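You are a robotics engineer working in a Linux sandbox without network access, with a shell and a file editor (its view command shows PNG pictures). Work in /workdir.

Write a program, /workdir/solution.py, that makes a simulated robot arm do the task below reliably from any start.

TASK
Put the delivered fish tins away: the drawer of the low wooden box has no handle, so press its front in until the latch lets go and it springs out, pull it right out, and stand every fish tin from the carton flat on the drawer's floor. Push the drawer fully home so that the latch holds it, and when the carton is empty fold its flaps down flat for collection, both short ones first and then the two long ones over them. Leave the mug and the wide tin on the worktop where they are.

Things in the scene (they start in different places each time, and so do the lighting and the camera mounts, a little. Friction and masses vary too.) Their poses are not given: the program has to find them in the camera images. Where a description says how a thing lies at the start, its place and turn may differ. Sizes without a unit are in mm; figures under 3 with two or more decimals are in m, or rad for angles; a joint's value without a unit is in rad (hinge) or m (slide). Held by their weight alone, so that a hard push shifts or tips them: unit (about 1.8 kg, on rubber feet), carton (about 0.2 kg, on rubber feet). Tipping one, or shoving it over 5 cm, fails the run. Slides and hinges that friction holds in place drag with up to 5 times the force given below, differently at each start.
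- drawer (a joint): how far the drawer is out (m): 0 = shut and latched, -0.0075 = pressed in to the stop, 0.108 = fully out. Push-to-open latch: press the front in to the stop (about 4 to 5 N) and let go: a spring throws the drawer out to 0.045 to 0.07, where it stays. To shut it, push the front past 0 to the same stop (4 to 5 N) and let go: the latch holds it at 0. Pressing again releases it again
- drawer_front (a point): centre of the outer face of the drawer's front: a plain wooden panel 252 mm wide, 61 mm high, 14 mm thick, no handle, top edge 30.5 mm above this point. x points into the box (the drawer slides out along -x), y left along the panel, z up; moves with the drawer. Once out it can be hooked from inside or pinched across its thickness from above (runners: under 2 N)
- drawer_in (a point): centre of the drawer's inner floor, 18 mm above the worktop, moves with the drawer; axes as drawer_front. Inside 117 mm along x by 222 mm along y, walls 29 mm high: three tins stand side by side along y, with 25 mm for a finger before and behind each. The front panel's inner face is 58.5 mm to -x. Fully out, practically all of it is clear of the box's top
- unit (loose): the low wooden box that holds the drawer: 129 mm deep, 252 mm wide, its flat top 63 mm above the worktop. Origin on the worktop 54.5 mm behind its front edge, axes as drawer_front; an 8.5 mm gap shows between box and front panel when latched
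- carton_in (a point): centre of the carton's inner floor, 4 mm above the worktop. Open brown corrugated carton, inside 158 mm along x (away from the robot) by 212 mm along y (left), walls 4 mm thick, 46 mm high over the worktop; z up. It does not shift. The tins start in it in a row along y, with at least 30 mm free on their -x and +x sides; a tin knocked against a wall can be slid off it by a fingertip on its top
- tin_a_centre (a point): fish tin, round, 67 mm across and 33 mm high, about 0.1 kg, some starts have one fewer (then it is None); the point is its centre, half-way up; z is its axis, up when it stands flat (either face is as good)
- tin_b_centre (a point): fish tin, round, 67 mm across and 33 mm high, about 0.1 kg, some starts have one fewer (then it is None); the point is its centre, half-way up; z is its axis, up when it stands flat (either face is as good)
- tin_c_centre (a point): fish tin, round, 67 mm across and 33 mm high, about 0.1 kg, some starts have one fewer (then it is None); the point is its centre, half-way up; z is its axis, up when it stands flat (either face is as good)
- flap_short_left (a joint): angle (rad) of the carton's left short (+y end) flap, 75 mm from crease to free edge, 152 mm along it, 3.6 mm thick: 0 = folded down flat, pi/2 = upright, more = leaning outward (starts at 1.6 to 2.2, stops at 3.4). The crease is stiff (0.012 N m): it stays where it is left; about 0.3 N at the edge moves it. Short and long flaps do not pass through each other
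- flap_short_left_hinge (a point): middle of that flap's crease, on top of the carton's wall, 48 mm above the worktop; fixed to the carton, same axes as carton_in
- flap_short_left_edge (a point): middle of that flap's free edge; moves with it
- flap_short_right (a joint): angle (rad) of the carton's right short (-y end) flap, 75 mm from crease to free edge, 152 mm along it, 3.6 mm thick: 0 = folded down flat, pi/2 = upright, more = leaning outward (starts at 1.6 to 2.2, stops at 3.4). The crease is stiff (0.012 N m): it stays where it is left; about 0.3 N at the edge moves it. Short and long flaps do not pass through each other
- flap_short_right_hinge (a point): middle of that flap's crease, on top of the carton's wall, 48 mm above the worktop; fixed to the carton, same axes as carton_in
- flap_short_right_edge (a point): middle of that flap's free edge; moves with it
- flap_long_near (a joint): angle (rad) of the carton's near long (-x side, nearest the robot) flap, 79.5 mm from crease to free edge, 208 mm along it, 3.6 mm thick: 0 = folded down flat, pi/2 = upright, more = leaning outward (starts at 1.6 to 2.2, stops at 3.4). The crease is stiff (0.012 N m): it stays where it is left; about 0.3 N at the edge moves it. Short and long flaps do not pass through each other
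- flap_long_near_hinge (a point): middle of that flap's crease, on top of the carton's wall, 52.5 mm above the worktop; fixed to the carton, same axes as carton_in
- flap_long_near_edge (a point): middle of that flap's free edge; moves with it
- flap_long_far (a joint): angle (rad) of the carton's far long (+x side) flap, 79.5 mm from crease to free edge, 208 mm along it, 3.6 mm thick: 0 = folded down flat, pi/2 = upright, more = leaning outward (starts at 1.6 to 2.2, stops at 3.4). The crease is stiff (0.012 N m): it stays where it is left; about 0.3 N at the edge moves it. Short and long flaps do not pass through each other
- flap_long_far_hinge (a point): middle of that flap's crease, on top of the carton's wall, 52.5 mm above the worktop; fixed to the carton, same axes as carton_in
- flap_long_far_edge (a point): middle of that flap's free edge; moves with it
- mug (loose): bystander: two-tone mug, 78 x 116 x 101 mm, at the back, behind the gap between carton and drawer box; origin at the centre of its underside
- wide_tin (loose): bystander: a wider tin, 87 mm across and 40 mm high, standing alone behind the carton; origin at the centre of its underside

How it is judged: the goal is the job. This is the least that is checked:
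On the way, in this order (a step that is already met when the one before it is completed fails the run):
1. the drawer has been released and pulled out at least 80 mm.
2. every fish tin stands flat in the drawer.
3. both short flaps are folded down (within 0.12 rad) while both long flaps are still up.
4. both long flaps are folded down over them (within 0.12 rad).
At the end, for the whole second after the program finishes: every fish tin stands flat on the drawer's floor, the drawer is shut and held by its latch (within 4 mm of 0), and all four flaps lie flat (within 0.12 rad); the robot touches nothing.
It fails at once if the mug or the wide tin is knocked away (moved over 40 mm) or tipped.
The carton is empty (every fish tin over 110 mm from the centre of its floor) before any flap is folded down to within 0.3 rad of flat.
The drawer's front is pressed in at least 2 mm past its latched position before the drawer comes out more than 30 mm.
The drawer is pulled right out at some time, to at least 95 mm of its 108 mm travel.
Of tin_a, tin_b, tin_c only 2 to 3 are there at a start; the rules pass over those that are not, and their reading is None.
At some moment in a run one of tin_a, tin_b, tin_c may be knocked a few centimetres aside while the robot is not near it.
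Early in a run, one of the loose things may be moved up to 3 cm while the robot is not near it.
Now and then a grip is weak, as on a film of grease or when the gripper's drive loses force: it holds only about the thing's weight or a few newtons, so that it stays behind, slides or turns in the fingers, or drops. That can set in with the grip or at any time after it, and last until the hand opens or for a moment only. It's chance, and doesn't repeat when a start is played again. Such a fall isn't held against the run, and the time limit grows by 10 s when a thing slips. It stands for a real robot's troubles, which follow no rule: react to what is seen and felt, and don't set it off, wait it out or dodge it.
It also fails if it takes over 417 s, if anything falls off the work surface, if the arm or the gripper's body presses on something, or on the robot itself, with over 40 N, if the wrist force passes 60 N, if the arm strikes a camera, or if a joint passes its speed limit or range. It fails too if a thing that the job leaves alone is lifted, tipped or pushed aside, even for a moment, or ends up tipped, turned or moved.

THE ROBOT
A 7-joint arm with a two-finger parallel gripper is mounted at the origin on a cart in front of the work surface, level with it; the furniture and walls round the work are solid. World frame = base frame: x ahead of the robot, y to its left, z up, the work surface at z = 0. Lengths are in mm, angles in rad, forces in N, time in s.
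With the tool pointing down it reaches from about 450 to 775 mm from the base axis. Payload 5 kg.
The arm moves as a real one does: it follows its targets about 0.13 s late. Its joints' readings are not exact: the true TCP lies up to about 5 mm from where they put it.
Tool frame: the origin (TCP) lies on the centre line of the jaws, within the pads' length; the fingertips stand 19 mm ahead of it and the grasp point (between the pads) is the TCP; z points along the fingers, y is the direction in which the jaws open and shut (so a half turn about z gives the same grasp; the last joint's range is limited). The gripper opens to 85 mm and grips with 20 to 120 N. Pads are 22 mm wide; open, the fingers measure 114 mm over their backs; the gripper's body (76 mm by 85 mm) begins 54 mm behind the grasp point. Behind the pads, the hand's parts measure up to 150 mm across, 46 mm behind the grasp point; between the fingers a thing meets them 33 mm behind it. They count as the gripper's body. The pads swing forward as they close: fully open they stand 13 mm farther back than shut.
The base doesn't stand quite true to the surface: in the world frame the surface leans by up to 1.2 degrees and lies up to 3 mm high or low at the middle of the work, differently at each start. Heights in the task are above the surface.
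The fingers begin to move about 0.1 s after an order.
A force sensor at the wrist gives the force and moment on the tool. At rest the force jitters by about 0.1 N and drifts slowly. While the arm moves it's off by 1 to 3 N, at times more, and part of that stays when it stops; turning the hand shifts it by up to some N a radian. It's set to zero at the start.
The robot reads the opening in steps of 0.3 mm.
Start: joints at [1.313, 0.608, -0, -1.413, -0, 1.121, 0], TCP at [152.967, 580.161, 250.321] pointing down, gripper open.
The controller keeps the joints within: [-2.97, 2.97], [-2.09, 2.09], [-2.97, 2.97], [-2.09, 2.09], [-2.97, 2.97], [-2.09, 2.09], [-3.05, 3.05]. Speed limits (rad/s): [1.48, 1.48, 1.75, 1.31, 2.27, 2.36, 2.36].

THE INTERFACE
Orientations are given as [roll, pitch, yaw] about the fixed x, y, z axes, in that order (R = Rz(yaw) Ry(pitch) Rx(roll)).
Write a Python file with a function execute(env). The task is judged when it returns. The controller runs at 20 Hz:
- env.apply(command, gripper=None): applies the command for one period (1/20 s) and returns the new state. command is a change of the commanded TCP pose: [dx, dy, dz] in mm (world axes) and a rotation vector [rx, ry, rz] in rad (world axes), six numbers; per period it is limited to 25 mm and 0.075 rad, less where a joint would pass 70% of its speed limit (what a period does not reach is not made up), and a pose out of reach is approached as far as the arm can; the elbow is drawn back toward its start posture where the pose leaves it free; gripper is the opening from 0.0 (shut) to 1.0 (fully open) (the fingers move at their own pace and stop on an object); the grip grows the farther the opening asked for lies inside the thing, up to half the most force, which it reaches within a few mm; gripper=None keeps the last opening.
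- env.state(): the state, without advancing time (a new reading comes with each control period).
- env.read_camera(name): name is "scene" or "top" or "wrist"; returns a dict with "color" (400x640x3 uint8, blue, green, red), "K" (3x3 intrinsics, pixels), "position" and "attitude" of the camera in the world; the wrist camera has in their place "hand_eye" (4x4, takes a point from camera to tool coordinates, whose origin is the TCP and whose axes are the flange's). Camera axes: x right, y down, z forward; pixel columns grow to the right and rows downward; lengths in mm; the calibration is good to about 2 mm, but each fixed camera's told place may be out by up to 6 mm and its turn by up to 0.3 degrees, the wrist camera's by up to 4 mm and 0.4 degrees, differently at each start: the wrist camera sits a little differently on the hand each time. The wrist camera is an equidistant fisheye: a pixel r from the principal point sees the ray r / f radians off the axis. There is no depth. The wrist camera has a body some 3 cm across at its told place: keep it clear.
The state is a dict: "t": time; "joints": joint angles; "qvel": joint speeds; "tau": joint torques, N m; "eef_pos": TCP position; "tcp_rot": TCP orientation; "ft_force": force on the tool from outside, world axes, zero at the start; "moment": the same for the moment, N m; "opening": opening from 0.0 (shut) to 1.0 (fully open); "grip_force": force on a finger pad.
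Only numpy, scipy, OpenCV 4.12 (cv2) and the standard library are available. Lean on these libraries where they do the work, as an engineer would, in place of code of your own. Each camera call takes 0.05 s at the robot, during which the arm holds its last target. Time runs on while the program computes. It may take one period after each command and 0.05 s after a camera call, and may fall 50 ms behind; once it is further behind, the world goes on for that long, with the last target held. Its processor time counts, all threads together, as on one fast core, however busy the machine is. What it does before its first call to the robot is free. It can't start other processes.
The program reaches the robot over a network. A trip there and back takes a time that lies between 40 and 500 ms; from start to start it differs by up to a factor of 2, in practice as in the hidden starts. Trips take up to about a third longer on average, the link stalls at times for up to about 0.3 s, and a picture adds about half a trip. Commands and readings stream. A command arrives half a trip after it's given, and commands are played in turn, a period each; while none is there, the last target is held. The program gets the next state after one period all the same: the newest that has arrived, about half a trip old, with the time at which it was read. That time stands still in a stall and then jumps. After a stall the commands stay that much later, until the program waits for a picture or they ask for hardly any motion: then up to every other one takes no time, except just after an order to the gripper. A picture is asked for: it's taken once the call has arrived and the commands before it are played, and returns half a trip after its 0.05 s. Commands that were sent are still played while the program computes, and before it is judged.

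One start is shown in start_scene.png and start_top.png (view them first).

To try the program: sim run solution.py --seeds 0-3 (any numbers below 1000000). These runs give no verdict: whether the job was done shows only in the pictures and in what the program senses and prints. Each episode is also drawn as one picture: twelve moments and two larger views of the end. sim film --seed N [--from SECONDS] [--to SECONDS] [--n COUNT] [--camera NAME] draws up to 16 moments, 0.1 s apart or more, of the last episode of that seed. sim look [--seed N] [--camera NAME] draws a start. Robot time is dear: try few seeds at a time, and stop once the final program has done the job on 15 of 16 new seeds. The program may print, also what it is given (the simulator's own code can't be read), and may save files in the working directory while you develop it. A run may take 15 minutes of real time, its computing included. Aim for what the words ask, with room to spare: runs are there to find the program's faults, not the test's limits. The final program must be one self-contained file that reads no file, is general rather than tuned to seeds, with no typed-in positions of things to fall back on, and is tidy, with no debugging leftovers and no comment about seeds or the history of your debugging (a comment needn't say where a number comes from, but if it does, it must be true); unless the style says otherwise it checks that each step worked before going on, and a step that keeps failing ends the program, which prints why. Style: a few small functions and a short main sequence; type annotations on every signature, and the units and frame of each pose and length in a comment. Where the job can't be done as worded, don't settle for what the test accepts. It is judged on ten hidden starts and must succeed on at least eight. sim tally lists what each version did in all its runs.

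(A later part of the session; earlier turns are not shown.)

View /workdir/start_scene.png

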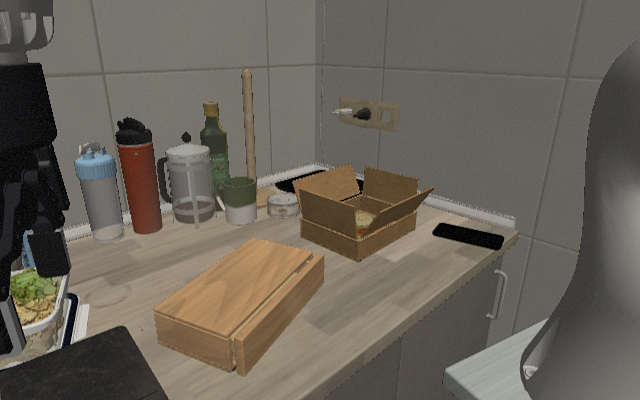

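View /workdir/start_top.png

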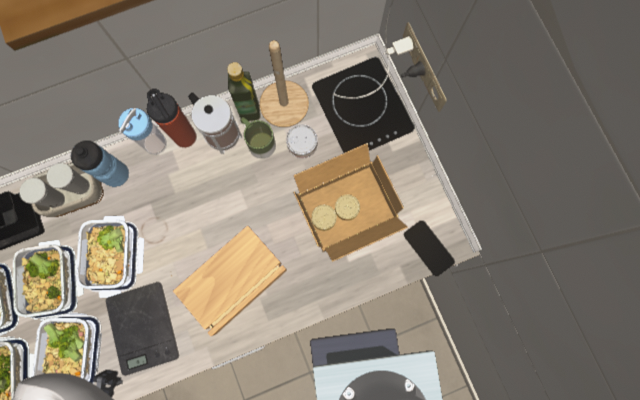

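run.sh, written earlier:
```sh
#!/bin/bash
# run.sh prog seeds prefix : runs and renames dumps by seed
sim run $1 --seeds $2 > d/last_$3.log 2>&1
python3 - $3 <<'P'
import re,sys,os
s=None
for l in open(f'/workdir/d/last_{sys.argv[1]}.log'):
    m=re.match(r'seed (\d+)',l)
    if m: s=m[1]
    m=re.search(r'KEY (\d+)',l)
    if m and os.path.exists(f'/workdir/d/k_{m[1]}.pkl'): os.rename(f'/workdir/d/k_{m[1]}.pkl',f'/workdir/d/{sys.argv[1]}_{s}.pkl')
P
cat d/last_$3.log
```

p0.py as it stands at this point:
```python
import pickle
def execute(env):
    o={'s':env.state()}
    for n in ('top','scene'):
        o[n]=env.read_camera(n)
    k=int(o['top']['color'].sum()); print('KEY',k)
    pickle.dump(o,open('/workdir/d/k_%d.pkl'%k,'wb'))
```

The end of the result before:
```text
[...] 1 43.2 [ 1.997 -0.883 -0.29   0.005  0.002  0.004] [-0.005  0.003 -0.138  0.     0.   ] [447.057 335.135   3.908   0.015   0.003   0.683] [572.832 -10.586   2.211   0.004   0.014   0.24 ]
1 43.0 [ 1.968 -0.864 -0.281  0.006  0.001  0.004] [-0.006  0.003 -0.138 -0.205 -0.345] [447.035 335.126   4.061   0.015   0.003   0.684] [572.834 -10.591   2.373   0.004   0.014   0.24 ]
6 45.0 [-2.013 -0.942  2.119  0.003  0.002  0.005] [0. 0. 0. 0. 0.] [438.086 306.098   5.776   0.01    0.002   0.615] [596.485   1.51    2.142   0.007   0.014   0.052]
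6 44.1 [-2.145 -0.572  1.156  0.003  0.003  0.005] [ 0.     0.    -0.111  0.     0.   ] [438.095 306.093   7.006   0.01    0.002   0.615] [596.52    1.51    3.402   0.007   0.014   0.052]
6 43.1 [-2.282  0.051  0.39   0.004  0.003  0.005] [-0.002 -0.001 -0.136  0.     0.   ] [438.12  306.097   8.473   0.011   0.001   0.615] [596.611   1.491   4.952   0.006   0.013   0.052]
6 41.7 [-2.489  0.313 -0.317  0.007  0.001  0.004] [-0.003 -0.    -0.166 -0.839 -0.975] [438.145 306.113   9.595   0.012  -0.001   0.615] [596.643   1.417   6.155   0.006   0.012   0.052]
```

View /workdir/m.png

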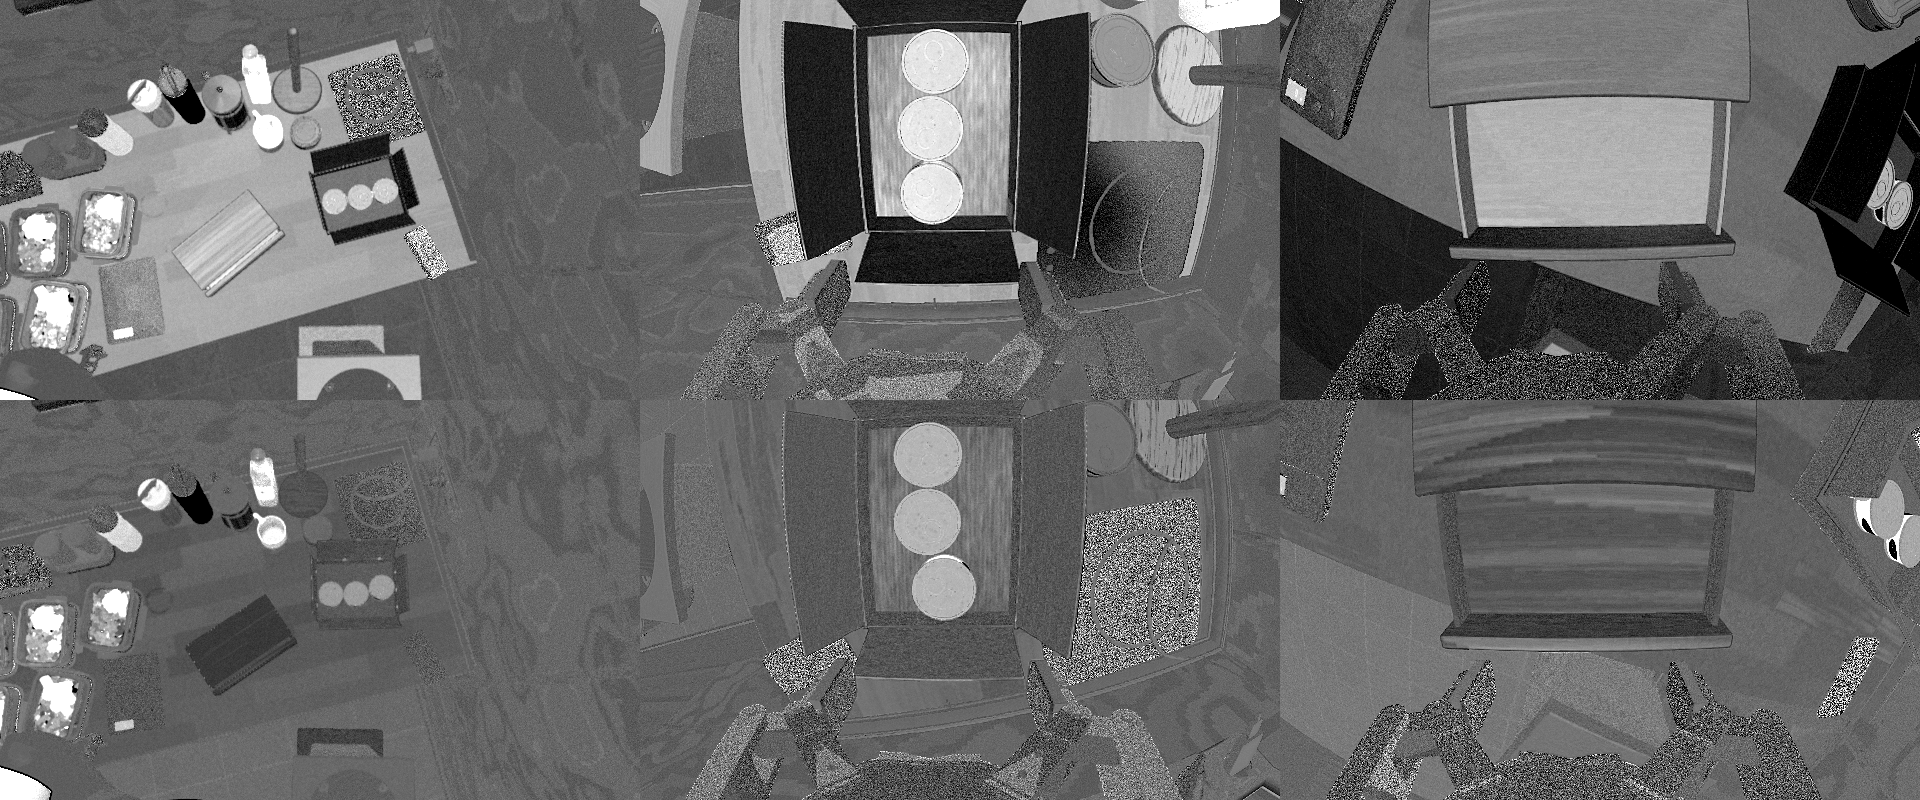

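```bash
cd /workdir; cat > part2.py <<'E'


def find_lids(view: View, floor: Thing, half_size: Sequence[float]) -> list[Lid]:
    """The lids of the tins that stand on a floor, within half_size (mm, x and y of the floor's frame)."""
    grid, gold = ground_plan(view, floor.q[2] + TIN_HEIGHT, GOLD)
    gold = cv2.GaussianBlur(np.nan_to_num(gold, nan=np.nanmedian(gold)), None, 1.5)
    core = cv2.erode(gold, cv2.getStructuringElement(cv2.MORPH_ELLIPSE, (27, 27)))
    ring = cv2.circle(np.zeros((51, 51)), (25, 25), 23, 1, 3)
    score = cv2.GaussianBlur(np.maximum(core - cv2.filter2D(gold, -1, ring / ring.sum()), 0), None, 3)
    lids = []
    for peak in grid[(score > 0.01) & (score == ndimage.maximum_filter(score, 31))]:
        lid = Lid([*peak, *floor.q[3:6]])
        if np.all(np.abs(floor.local(peak)[:2]) < half_size) and fit(lid, [view], [8, 8, 15, 0, 0, 0], (12, 8, 4, 3))[0] > 0.5:
            lids.append(lid)
    return lids


def stand_on(lid: Lid, floor: Thing, view: View) -> bool:
    """Whether the tin stands flat on the floor; if so, the known height sharpens the lid's place."""
    flat = Lid([*floor.world([*floor.local(lid.q[:3])[:2], TIN_HEIGHT]), *floor.q[3:6]])
    if abs(flat.q[2] - lid.q[2]) > 9 or fit(flat, [view], [8, 8, 0, 0, 0, 0], (4, 3))[0] < 0.6:
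        return False
    lid.q = flat.q
    return True


# ---------------------------------------------------------------- moving

TIP = np.array([0.0, 0.0, 19.0])  # mm, tool frame: "the tip", where the shut fingers end
SHOULDER_HEIGHT, WRIST_TO_TIP = 360.0, 299.3  # mm
WRIST_RANGE = (424.0, 735.0)  # mm from the shoulder, with the elbow neither at its limit nor stretched
HALF_PAD, HALF_TIPS, FULL_OPENING = 11.0, 8.0, 85.0  # mm: the shut fingertips along tool x and y; the open jaws
CRUISE = 205.0  # mm, world z of the tip for travelling and looking; a held tin clears the flaps
SIDEWAYS = np.pi / 2  # rad, hand's yaw in a thing's frame that has the jaws along its x and the camera at +y


def hand_rotation(tip: Array, yaw: float) -> Rotation:
    """Tool to world: pointing down, leaning only as far as the elbow needs to reach tip (mm, world)."""
    radius, drop = np.hypot(*tip[:2]), SHOULDER_HEIGHT - tip[2]
    span = np.hypot(radius, drop)
    cosines = (span ** 2 + WRIST_TO_TIP ** 2 - np.square(WRIST_RANGE)) / (2 * span * WRIST_TO_TIP)
    lean = np.clip(0, *(np.arccos(np.clip(cosines, -1, 1)) - np.arctan2(radius, drop)))
    return Rotation.from_rotvec(lean * np.cross(UP, tip) / radius) * Rotation.from_euler("xyz", [np.pi, 0, yaw])


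class Arm:
    """The robot, commanded by its tip (mm, world) and the yaw of the tool's x axis (rad, world)."""

    def __init__(self, env: Any) -> None:
        self.env, self.state = env, env.state()
        self.tip, self.rot = self.measured()
        self.yaw = self.state["tcp_rot"][2]
        self.camera_fix = np.zeros(6)  # see View.shifted

    def measured(self) -> tuple[Array, Rotation]:
        rot = Rotation.from_euler("xyz", self.state["tcp_rot"])
        return self.state["eef_pos"] + rot.apply(TIP), rot

    def step(self, tip: Array, yaw: float, gripper: float | None = None) -> None:
        rot = hand_rotation(tip, yaw)
        shift = tip - rot.apply(TIP) - self.tip + self.rot.apply(TIP)
        self.state = self.env.apply(np.r_[shift, (rot * self.rot.inv()).as_rotvec()], gripper)
        self.tip, self.yaw, self.rot = tip, yaw, rot

    def settle(self) -> None:
        """Wait until the readings show the arm at rest at its target, making up once what the controller cut off."""
        calm = 0
        for period in range(100):
            tip, rot = self.measured()
            there = np.linalg.norm(tip - self.tip) < 1 and (rot * self.rot.inv()).magnitude() < 0.004
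            calm = calm + 1 if there else 0
            if calm == 4:
                return
            if period == 50:
                self.tip, self.rot, goal = tip, rot, self.tip
                for point in np.linspace(tip, goal, 20):
                    self.step(point, self.yaw)
            self.step(self.tip, self.yaw)
        raise Trouble("the arm does not reach its target")

    def follow(self, poses: Array, limit: float, sense: Callable[[Array], float] = np.linalg.norm) -> bool:
        """Play rows of tip and yaw. If sense(change of force) passes limit (N), return to where it did: True."""
        before = self.state["ft_force"]
        for pose in poses:
            self.step(pose[:3], pose[3])
            if sense(self.state["ft_force"] - before) > limit:
                back = np.linspace(self.tip, self.measured()[0], 2 + int(np.linalg.norm(self.tip - self.measured()[0]) / 6))
                for point in [*back[1:], *[back[-1]] * 16]:
                    self.step(point, self.yaw)
                return True
        return False

    def move(self, path: Array, yaw: float | None = None, speed: float = 220.0, limit: float = 20.0) -> None:
        """Move the tip through one or more points (mm, world) at speed (mm/s), expecting under limit (N)."""
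        path = np.vstack([self.tip, path])
        yaw = self.yaw if yaw is None else yaw
        along = np.r_[0, np.cumsum(np.linalg.norm(np.diff(path, axis=0), axis=1) + 1e-6)]
        radial = np.ptp(np.linalg.norm(path[:, :2], axis=1))  # the slow elbow makes this part
        periods = 1 + int(20 * max(along[-1] / speed, radial / 120, abs(yaw - self.yaw) / 1.2))
        share = np.cumsum(np.convolve(np.ones(periods), np.ones(7))) / (7 * periods)
        poses = np.c_[np.transpose([np.interp(share * along[-1], along, axis) for axis in path.T]),
                      self.yaw + share * (yaw - self.yaw)]
        if self.follow(poses, limit):
            raise Trouble(f"the hand met something at {self.tip.round()}")
        self.settle()

    def feel(self, stroke: Array, force: float, speed: float = 1.5) -> bool:
        """Creep by stroke (mm, world) until the resistance has grown by force (N); whether it has.

        Contacts are stiff and readings late, so speed (mm/s) has to be low.
        """
        length = np.linalg.norm(stroke)
        share = np.minimum(np.arange(20 * length / speed + 14) * speed / 20 / length, 1)
        poses = np.r_[self.tip, self.yaw] + np.outer(share, np.r_[stroke, 0])
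        return self.follow(poses, force, lambda change: -change @ stroke / length)

    def rise(self, height: float = CRUISE) -> None:
        """Go straight up to height (mm, world)."""
        if self.tip[2] < height - 1:
            self.move(np.r_[self.tip[:2], height])

    def travel(self, point: Array, yaw: float, height: float = CRUISE) -> None:
        """Go up to height (mm, world) and across to above point (mm, world)."""
        self.rise(height)
        self.move(np.r_[point[:2], height], yaw)

    def grip(self, opening: float, wait: float = 0.0) -> None:
        """Order an opening (mm) and stand still for wait (s)."""
        self.step(self.tip, self.yaw, opening / FULL_OPENING)
        for _ in range(int(20 * wait)):
            self.step(self.tip, self.yaw)

    def view(self, camera: str = "wrist") -> View:
        view = make_view(self.env.read_camera(camera), self.state)
        return view.shifted(self.camera_fix) if camera == "wrist" else view

    def look(self, frame: Thing, turn: float, back: float = 45.0) -> View:
        """View a frame's origin from above, the hand turned by turn (rad) in it and held back (mm) from it."""
        self.travel(frame.world([-back * np.cos(turn), -back * np.sin(turn), 0]), frame.q[5] + turn)
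        return self.view()

    def side(self, frame: Thing) -> float:
        """The sideways turn (rad) in a frame that is nearer to the hand's present one."""
        return np.copysign(SIDEWAYS, self.yaw - frame.q[5])


def locate(thing: Unit | Carton, views: Sequence[View], joints: Sequence[float], level: bool = False) -> None:
    """Update where it stands and its joints (given their spreads); with level, also its height and lean."""
    trial = type(thing)(thing.q)
    share, _ = fit(trial, views, [15, 15, *([5, 0.015, 0.015] if level else [0, 0, 0]), 0.05, *joints])
    if share < 0.6:
        raise Trouble(f"only {share:.0%} of the {type(thing).__name__.lower()}'s outline is where it should be")
    thing.q = trial.q


# ---------------------------------------------------------------- the drawer

PUSH_HEIGHT = UNIT_TOP - 14  # mm, z of the tip in the unit frame, so that only the pads meet the panel


def calibrate(arm: Arm, unit: Unit) -> None:
    """Find the unit and the wrist camera's true mount: views from three sides, and a touch for the height."""
    views = [arm.look(unit, turn) for turn in (SIDEWAYS, -SIDEWAYS, 0)]
    share, fix = fit(unit, views, [20, 20, 5, 0.015, 0.015, 0.1, 0], camera_spread=[3, 3, 0.5, 0.005, 0.005, 0.005])
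    if share < 0.8:
        raise Trouble("the views of the unit disagree")
    arm.camera_fix += fix
    arm.grip(0)
    arm.move(unit.world([-20, 0, UNIT_TOP + 9]), speed=120)
    if not arm.feel(-18 * UP, 2.0):
        raise Trouble("the unit's top is not where it was seen")
    error = UP * (unit.local(arm.tip)[2] - UNIT_TOP)
    arm.camera_fix[:3] += views[-1].rot.inv().apply(error)
    unit.q[:3] += error


def read_drawer(arm: Arm, unit: Unit) -> float:
    """Look how far the drawer is out (mm), and update the unit."""
    arm.travel(unit.world([-115, 0, 0]), unit.q[5], 160)
    view = arm.view()
    guesses = [Unit([*unit.q[:6], out]) for out in (0, 35, 70, 105)]
    unit.q = max(guesses, key=lambda guess: fit(guess, [view], [15, 15, 0, 0, 0, 0.05, 20], (40, 15, 5))[0]).q
    locate(unit, [view], [10])
    return unit.q[6]


def press_drawer(arm: Arm, unit: Unit) -> None:
    """Push the front in to its stop with the side of the shut fingers, and let go."""
    def tip(out: float, z: float = PUSH_HEIGHT) -> Array:
        return unit.world([PANEL_OUTSIDE - HALF_PAD - out, 0, z])

    arm.grip(0)
    arm.move(tip(unit.q[6] + 18, UNIT_TOP + 25), unit.q[5])
    arm.move(tip(unit.q[6] + 18), speed=60)
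    arm.move(tip(10), speed=40)
    arm.move(tip(DRAWER_STOP + 3), speed=10)
    arm.feel(unit.rot.apply([6, 0, 0]), 3.0, speed=1.0)
    arm.move(tip(80), speed=60)


def release_drawer(arm: Arm, unit: Unit) -> None:
    if read_drawer(arm, unit) < 30:
        press_drawer(arm, unit)
        if read_drawer(arm, unit) < 30:
            raise Trouble("the latch did not let go")


def pull_drawer(arm: Arm, unit: Unit) -> None:
    """Hook the shut fingers behind the front and draw it out to its stop."""
    def tip(out: float, z: float = PUSH_HEIGHT) -> Array:
        return unit.world([PANEL_INSIDE + HALF_PAD - out, 0, z])

    arm.grip(0)
    arm.move(tip(unit.q[6] - 13, UNIT_TOP + 10), unit.q[5], speed=120)
    arm.move(tip(unit.q[6] - 13), speed=25, limit=6)
    arm.move(tip(DRAWER_TRAVEL - 3), speed=40)
    arm.feel(unit.rot.apply([-6, 0, 0]), 2.5)
    arm.move(tip(DRAWER_TRAVEL - 12), speed=60)
    if read_drawer(arm, unit) < DRAWER_TRAVEL - 3:
        raise Trouble(f"the drawer is only {unit.q[6]:.0f} mm out")


def shut_drawer(arm: Arm, unit: Unit) -> None:
    if read_drawer(arm, unit) > 3:
        press_drawer(arm, unit)
        if abs(read_drawer(arm, unit)) > 3:
            raise Trouble(f"the latch did not catch: the drawer is {unit.q[6]:.0f} mm out")


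# ---------------------------------------------------------------- the flaps

def survey_carton(arm: Arm, carton: Carton) -> View:
    """Measure the carton and its flaps from both sides; returns the last view."""
    side = arm.side(carton)
    views = [arm.look(carton, turn) for turn in (side, -side)]
    locate(carton, views, [0.3] * 4, level=True)
    return views[-1]


def swing_flap(arm: Arm, carton: Carton, index: int, goal: float) -> None:
    """Lead a flap round its crease to goal (rad) with the shut fingertips, close to its free edge."""
    flap, start = FLAPS[index], carton.q[6 + index]
    sense = np.sign(start - goal)  # +1 folds it, -1 opens it
    angles = np.linspace(start, goal, 20)[:, None]
    along = flap.inward * np.cos(angles) + UP * np.sin(angles)
    outside = UP * np.cos(angles) - flap.inward * np.sin(angles)
    half_finger = HALF_PAD if flap.inward[1] else HALF_TIPS
    arc = flap.hinge + (flap.length - 15) * along + sense * (HALF_CARD * outside - half_finger * flap.inward)
    beside = carton.world(arc[0] - sense * 22 * flap.inward)
    arm.grip(0)
    arm.travel(beside, carton.q[5] + arm.side(carton), carton.q[2] + 150)
    arm.move(beside, speed=80, limit=8)
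    arm.move(carton.world(arc), speed=60, limit=12)
    carton.q[6 + index] = goal


def clear_flaps(arm: Arm, carton: Carton) -> int:
    """Lean back the flaps that stand too upright for the hand to pass; returns the number of tins."""
    view = survey_carton(arm, carton)
    upright = [i for i, flap in enumerate(FLAPS) if carton.q[6 + i] < flap.clear]
    for i in upright:
        swing_flap(arm, carton, i, FLAPS[i].clear + 0.2)
    if upright:
        view = survey_carton(arm, carton)
    if any(angle < flap.clear for flap, angle in zip(FLAPS, carton.q[6:])):
        raise Trouble("a flap is still in the way")
    count = len(find_lids(view, carton.floor(), CARTON_HALF))
    if count not in (2, 3):
        raise Trouble(f"the carton shows {count} tins")
    return count


def fold_flaps(arm: Arm, carton: Carton, pair: Sequence[int]) -> None:
    for i in pair:
        swing_flap(arm, carton, i, 0.0)
    arm.grip(FULL_OPENING)
    side = arm.side(carton)
    views = [arm.look(carton, turn) for turn in (side, 0, -side)]
    locate(carton, views, [0] * 4)


# ---------------------------------------------------------------- the tins

CARTON_HALF, DRAWER_HALF = (79.0, 106.0), (58.5, 111.0)  # mm, half the inside along their x and y
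GRASP_DEPTH = 27.0  # mm, of the tip below the lid


def free_spot(stored: list[Lid], floor: Thing, count: int) -> Array | None:
    """The point (mm, world) on the drawer's middle line farthest from the stored tins, if a tin fits there."""
    end = DRAWER_HALF[1] - TIN_RADIUS - (4.5 if count == 3 else 22)
    spots = floor.world(np.outer(np.linspace(end, -end, 293), [0, 1, 0]))
    room = np.min([np.full(len(spots), np.inf)] + [np.linalg.norm((spots - lid.q[:3])[:, :2], axis=1) for lid in stored], 0)
    return spots[room.argmax()] if room.max() > 2 * TIN_RADIUS + 2.5 else None


def slide_tin(arm: Arm, lid: Lid, floor: Thing) -> None:
    """Draw a tin away from a wall, to the middle line of its floor, with the fingertips on its lid."""
    arm.grip(0)
    arm.travel(lid.q[:3], floor.q[5])
    arm.move(lid.q[:3] + 5 * UP, speed=80, limit=10)
    if not arm.feel(-10 * UP, 4.0, speed=1.0):
        raise Trouble("the tin's lid is not where it was seen")
    arm.move(arm.tip - floor.rot.apply([floor.local(lid.q[:3])[0], 0, 0]), speed=15)


def held_lid(arm: Arm) -> Lid:
    """See how the tin sits between the fingers."""
    lid = Lid([*(arm.tip - arm.rot.apply(GRASP_DEPTH * UP)), 0, 0, 0])
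    if (abs(arm.state["opening"] * FULL_OPENING - 2 * TIN_RADIUS) > 4
            or fit(lid, [arm.view()], [5, 5, 8, 0.15, 0.15, 0], (25, 15, 8, 4, 3))[0] < 0.4):
        raise Trouble("the tin is not in the hand")
    return lid


def pick_tin(arm: Arm, lid: Lid, yaw: float, opening: float) -> None:
    """Grasp a tin with the hand at yaw (rad, world) and open by opening (mm), and see that it comes along."""
    grasp = lid.world([0, 0, -TIN_HEIGHT / 2]) + (TIN_HEIGHT / 2 - GRASP_DEPTH) * UP
    arm.grip(opening)
    arm.travel(grasp, yaw)
    arm.move(grasp + 35 * UP, speed=140, limit=10)
    arm.move(grasp, speed=30, limit=10)
    arm.grip(55, wait=1.2)
    if arm.state["grip_force"] < 10:
        raise Trouble("the grip is weak")
    arm.move(grasp + 15 * UP, speed=40)
    if held_lid(arm).q[2] < arm.tip[2] + GRASP_DEPTH - 6:
        raise Trouble("the tin slides in the fingers")


def set_down(arm: Arm, spot: Array, yaw: float) -> None:
    """Stand the held tin on spot (mm, world), allowing for how it sits in the hand; yaw in rad, world."""
    arm.travel(spot, yaw)
    arm.move(spot + 70 * UP, speed=150)
    lid = held_lid(arm)
    lowest = lid.world(TIN_RADIUS * lid.spokes - TIN_HEIGHT * UP)[:, 2].min()
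    goal = arm.tip + spot - np.r_[lid.world([0, 0, -TIN_HEIGHT / 2])[:2], lowest]
    arm.move(np.array([[*goal[:2], arm.tip[2]], goal + 3 * UP]), speed=35, limit=6)
    if not arm.feel(-8 * UP, 1.5):
        raise Trouble("the tin did not meet the floor")
    arm.grip(2 * TIN_RADIUS + 7, wait=0.7)
    arm.move(arm.tip + 45 * UP, speed=80)


def stow_tins(arm: Arm, unit: Unit, carton: Carton, count: int) -> None:
    """Move tins until the drawer shows all of them standing flat."""
    for _ in range(count + 5):
        view = arm.look(unit.floor(), 0)
        locate(unit, [view], [5])
        stored = find_lids(view, unit.floor(), DRAWER_HALF)
        flat = [stand_on(lid, unit.floor(), view) for lid in stored]
        if len(stored) == count:
            return
        view = arm.look(carton, arm.side(carton))
        locate(carton, [view], [0.03] * 4)
        floor = carton.floor()
        lids = find_lids(view, floor, CARTON_HALF)
        if not lids:
            return
        lid = min(lids, key=lambda lid: abs(floor.local(lid.q[:3])[0]))
        stand_on(lid, floor, view)
        x, y, _ = floor.local(lid.q[:3])
        if abs(x) > 20:
            slide_tin(arm, lid, floor)
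            continue
        turn = -np.copysign(SIDEWAYS, y) if abs(y) > 15 else arm.side(carton)
        pick_tin(arm, lid, floor.q[5] + turn, 78)
        view = arm.look(unit.floor(), 0, 80)
        stored = find_lids(view, unit.floor(), DRAWER_HALF)
        flat = [stand_on(lid, unit.floor(), view) for lid in stored]
        set_down(arm, free_spot(stored, unit.floor(), count), unit.q[5] + turn)


# ---------------------------------------------------------------- the job

def attempt(step: Callable[..., Any], arm: Arm, *args: Any, tries: int = 3) -> Any:
    """Run a step, starting it afresh from above after trouble."""
    for _ in range(tries):
        try:
            return step(arm, *args)
        except Trouble as trouble:
            print(f"{step.__name__}: {trouble}")
            arm.rise()
    raise Trouble(f"{step.__name__} failed {tries} times")


def execute(env: Any) -> None:
    arm = Arm(env)
    try:
        unit, carton = find_boxes(arm.view("top"))
        attempt(calibrate, arm, unit)
        attempt(release_drawer, arm, unit)
        attempt(pull_drawer, arm, unit)
        count = attempt(clear_flaps, arm, carton)
        attempt(stow_tins, arm, unit, carton, count, tries=2)
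        attempt(shut_drawer, arm, unit)
        attempt(fold_flaps, arm, carton, (0, 1))
        attempt(fold_flaps, arm, carton, (2, 3))
        print(f"Done: {count} tins put away, drawer latched, carton folded.")
    except Trouble as trouble:
        print(f"Stopped: {trouble}")
E
cat part1.py part2.py > solution.py
cat > dbg_tail.py <<'E'

# ---- development wrapper
import pickle as _p
np.set_printoptions(precision=3,suppress=True,linewidth=170)
_L=dict(V=[],S=[],F=[],E=[]);_tag=['']
def _say(*a): _L['E'].append('%.1f '%(_L['S'][-1][3]['t'] if _L['S'] else 0)+' '.join(str(x) for x in a))
def _wrap(n):
    f=globals()[n]
    def g(*a,**k):
        _tag.append(n);_say('>',n)
        try: return f(*a,**k)
        except Trouble as e: _say('TROUBLE',n,e);raise
        finally: _tag.pop()
    g.__name__=n;globals()[n]=g
for _n in 'calibrate press_drawer read_drawer pull_drawer swing_flap survey_carton fold_flaps slide_tin pick_tin set_down held_lid stow_tins find_stray topple_tin'.split():
    if _n in globals(): _wrap(_n)
_fit=fit
def fit(t,v,sp,*a,**k):
    q0=t.q.copy();r=_fit(t,v,sp,*a,**k);_say('  fit',type(t).__name__,'v%d'%(len(_L['V'])-1),len(v),'%.2f'%r[0],t.q,r[1] if r[1].any() else '')
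    _L['F'].append((type(t).__name__,len(_L['V'])-1,q0,t.q.copy(),r[0]));return r
_st,_vw,_fe=Arm.step,Arm.view,Arm.feel
def _step(s,*a):
    _st(s,*a);_L['S'].append((_tag[-1],s.tip,s.yaw,s.state))
def _view(s,*a):
    v=_vw(s,*a);_L['V'].append((_tag[-1],np.round(np.exp(v.image)-8).astype('u1'),v.K,v.eye,v.rot.as_quat(),v.fisheye,s.tip,s.state['t']));return v
def _feel(s,st,*a,**k):
    p=s.tip;r=_fe(s,st,*a,**k);_say('  feel',r,'%.2f'%((s.tip-p)@st/np.linalg.norm(st)),s.tip);return r
Arm.step,Arm.view,Arm.feel=_step,_view,_feel
_ex=execute
def execute(env):
    try: _ex(env)
    finally:
        k=int(_L['V'][0][1].sum());print('KEY',k);_p.dump(_L,open('/workdir/d/k_%d.pkl'%k,'wb'))
E
cat > an.py <<'E'
import pickle,sys,itertools
from solution import *
np.set_printoptions(precision=3,suppress=True,linewidth=170)
def load(s): return pickle.load(open(f'/workdir/d/r_{s}.pkl','rb'))
def vw(v): return View(np.log(v[1].astype('f')+8),v[2],v[3],Rotation.from_quat(v[4]),v[5])
def sheet(ims,n=4,name='m.png',f=.75):
    ims=[cv2.resize(i,None,fx=f,fy=f,interpolation=cv2.INTER_AREA) for i in ims];ims+=[ims[0]*0]*(-len(ims)%n)
    cv2.imwrite(name,np.vstack([np.hstack(ims[i:i+n]) for i in range(0,len(ims),n)]))
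if __name__=='__main__':
    L=load(sys.argv[1]);print('\n'.join(L['E']))
    for tag,g in itertools.groupby(L['S'],key=lambda s:s[0]):
        g=list(g);F=np.array([s[3]['ft_force'] for s in g]);i=np.linalg.norm(F,axis=1).argmax()
        print('F',tag,'%.1f-%.1f'%(g[0][3]['t'],g[-1][3]['t']),'peak',F[i].round(1),'at %.1f'%g[i][3]['t'],'grip %.0f %.1f'%(g[-1][3]['grip_force'],g[-1][3]['opening']*85))
    sheet([cv2.putText(v[1].copy(),f'{i} {v[0]}',(5,25),0,.8,(255,0,0),2) for i,v in enumerate(L['V'])],5,f=.6)
E
cat > go.sh <<'E'
#!/bin/bash
cd /workdir; cat solution.py dbg_tail.py $2 > dbg.py; time ./run.sh dbg.py $1 r
E
chmod +x go.sh; ./go.sh 6; python3 an.py 6
```

View /workdir/m.png

```text
seed 6: stopped at 63.42 s: the force at the wrist passed 60 N (63.42 s, 0.47 s of it while the program computed)
  peaks (forces smoothed over 0.04 s; joint_speed as a share of its limit): {'wrist_N': 61.59, 'joint_speed': 0.5}
  printed:
    release_drawer: the latch did not let go
    pull_drawer: the drawer is only -22 mm out
    KEY 87049421
seed 6 drawn, picture: /workdir/pics/film_21_6.png
1 run
0.0   fit Unit v0 1 1.00 [437.706 301.782   0.      0.      0.      0.617   0.   ] 
0.0   fit Unit v0 1 1.00 [437.923 301.87    0.      0.      0.      0.615   0.   ] 
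0.0   fit Carton v0 1 0.46 [598.329  -0.933   0.      0.      0.      0.043   1.9     1.9     1.9     1.9  ] 
0.0   fit Carton v0 1 0.99 [597.023  -2.693   0.      0.      0.      0.054   1.736   1.787   1.963   2.048] 
0.0 > calibrate
10.6   fit Unit v3 3 0.96 [437.927 305.941   7.46    0.011   0.002   0.619   0.   ] [-1.848 -0.3    0.076  0.004  0.002  0.001]
20.4   feel True 8.65 [422.18  293.79   70.838]
20.4 > read_drawer
23.6   fit Unit v4 1 0.98 [438.394 306.619   7.809   0.011   0.002   0.619   0.82 ] 
23.6   fit Unit v4 1 1.00 [438.616 306.759   7.809   0.011   0.002   0.619   1.1  ] 
23.6   fit Unit v4 1 0.39 [438.473 306.615   7.809   0.011   0.002   0.621  85.684] 
23.6   fit Unit v4 1 0.55 [438.409 306.577   7.809   0.011   0.002   0.62  123.793] 
23.6   fit Unit v4 1 0.98 [438.407 306.612   7.809   0.011   0.002   0.62    0.748] 
23.6 > press_drawer
35.2   feel True 2.82 [373.105 259.372  56.869]
37.5 > read_drawer
40.3   fit Unit v5 1 1.00 [437.933 306.234   7.809   0.011   0.002   0.62  -22.911] 
40.3   fit Unit v5 1 0.99 [438.3   306.542   7.809   0.011   0.002   0.622  46.19 ] 
40.3   fit Unit v5 1 0.99 [438.352 306.554   7.809   0.011   0.002   0.622  46.247] 
40.3   fit Unit v5 1 0.45 [438.197 306.454   7.809   0.011   0.002   0.62  115.4  ] 
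40.3   fit Unit v5 1 0.98 [438.244 306.499   7.809   0.011   0.002   0.62  -21.843] 
42.1 > read_drawer
43.4   fit Unit v6 1 0.72 [437.218 305.685   7.809   0.011   0.002   0.619 -23.99 ] 
43.4   fit Unit v6 1 0.99 [438.34  306.471   7.809   0.011   0.002   0.621  46.122] 
43.4   fit Unit v6 1 0.99 [438.397 306.509   7.809   0.011   0.002   0.621  46.176] 
43.4   fit Unit v6 1 0.49 [438.334 306.495   7.809   0.011   0.002   0.62  112.861] 
43.4   fit Unit v6 1 0.99 [438.364 306.48    7.809   0.011   0.002   0.621  46.057] 
43.4 > pull_drawer
54.5   feel True 4.20 [307.627 212.313  57.092]
55.6 > read_drawer
58.3   fit Unit v7 1 1.00 [437.648 306.06    7.809   0.011   0.002   0.62  -23.336] 
58.3   fit Unit v7 1 0.58 [438.234 306.428   7.809   0.011   0.002   0.619  61.   ] 
58.3   fit Unit v7 1 0.96 [438.138 306.423   7.809   0.011   0.002   0.621 108.614] 
58.3   fit Unit v7 1 0.96 [438.295 306.49    7.809   0.011   0.002   0.62  108.844] 
58.3   fit Unit v7 1 1.00 [438.32  306.507   7.809   0.011   0.002   0.62  -22.282] 
58.3 TROUBLE pull_drawer the drawer is only -22 mm out
60.0 > pull_drawer
F calibrate 0.6-20.4 peak [-4.2 -3.3 22. ] at 19.9 grip 1 -0.0
F read_drawer 20.5-23.6 peak [-0.3 -0.5  2.7] at 20.8 grip 0 0.0
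F press_drawer 24.3-37.5 peak [-7.9 -6.2  8.8] at 34.7 grip 0 0.0
F read_drawer 37.6-40.3 peak [-0.4  0.6 -1.6] at 38.1 grip 0 0.0
F  41.0-42.1 peak [ 0.7 -0.2  1.6] at 41.8 grip 0 0.0
F read_drawer 42.2-43.4 peak [0.6 0.3 1.4] at 42.8 grip 0 0.0
F pull_drawer 44.1-55.6 peak [ 5.3  3.8 -2.1] at 54.0 grip 0 0.0
F read_drawer 55.7-58.3 peak [ 0.3 -0.2  1.8] at 56.7 grip 0 0.0
F  58.9-60.0 peak [-0.1  0.1 -1.1] at 59.4 grip 0 0.0
F pull_drawer 60.1-63.2 peak [ 1.  -0.8 -0.7] at 62.1 grip 0 0.0

real	3m52.958s
user	0m0.104s
sys	0m0.044s
```

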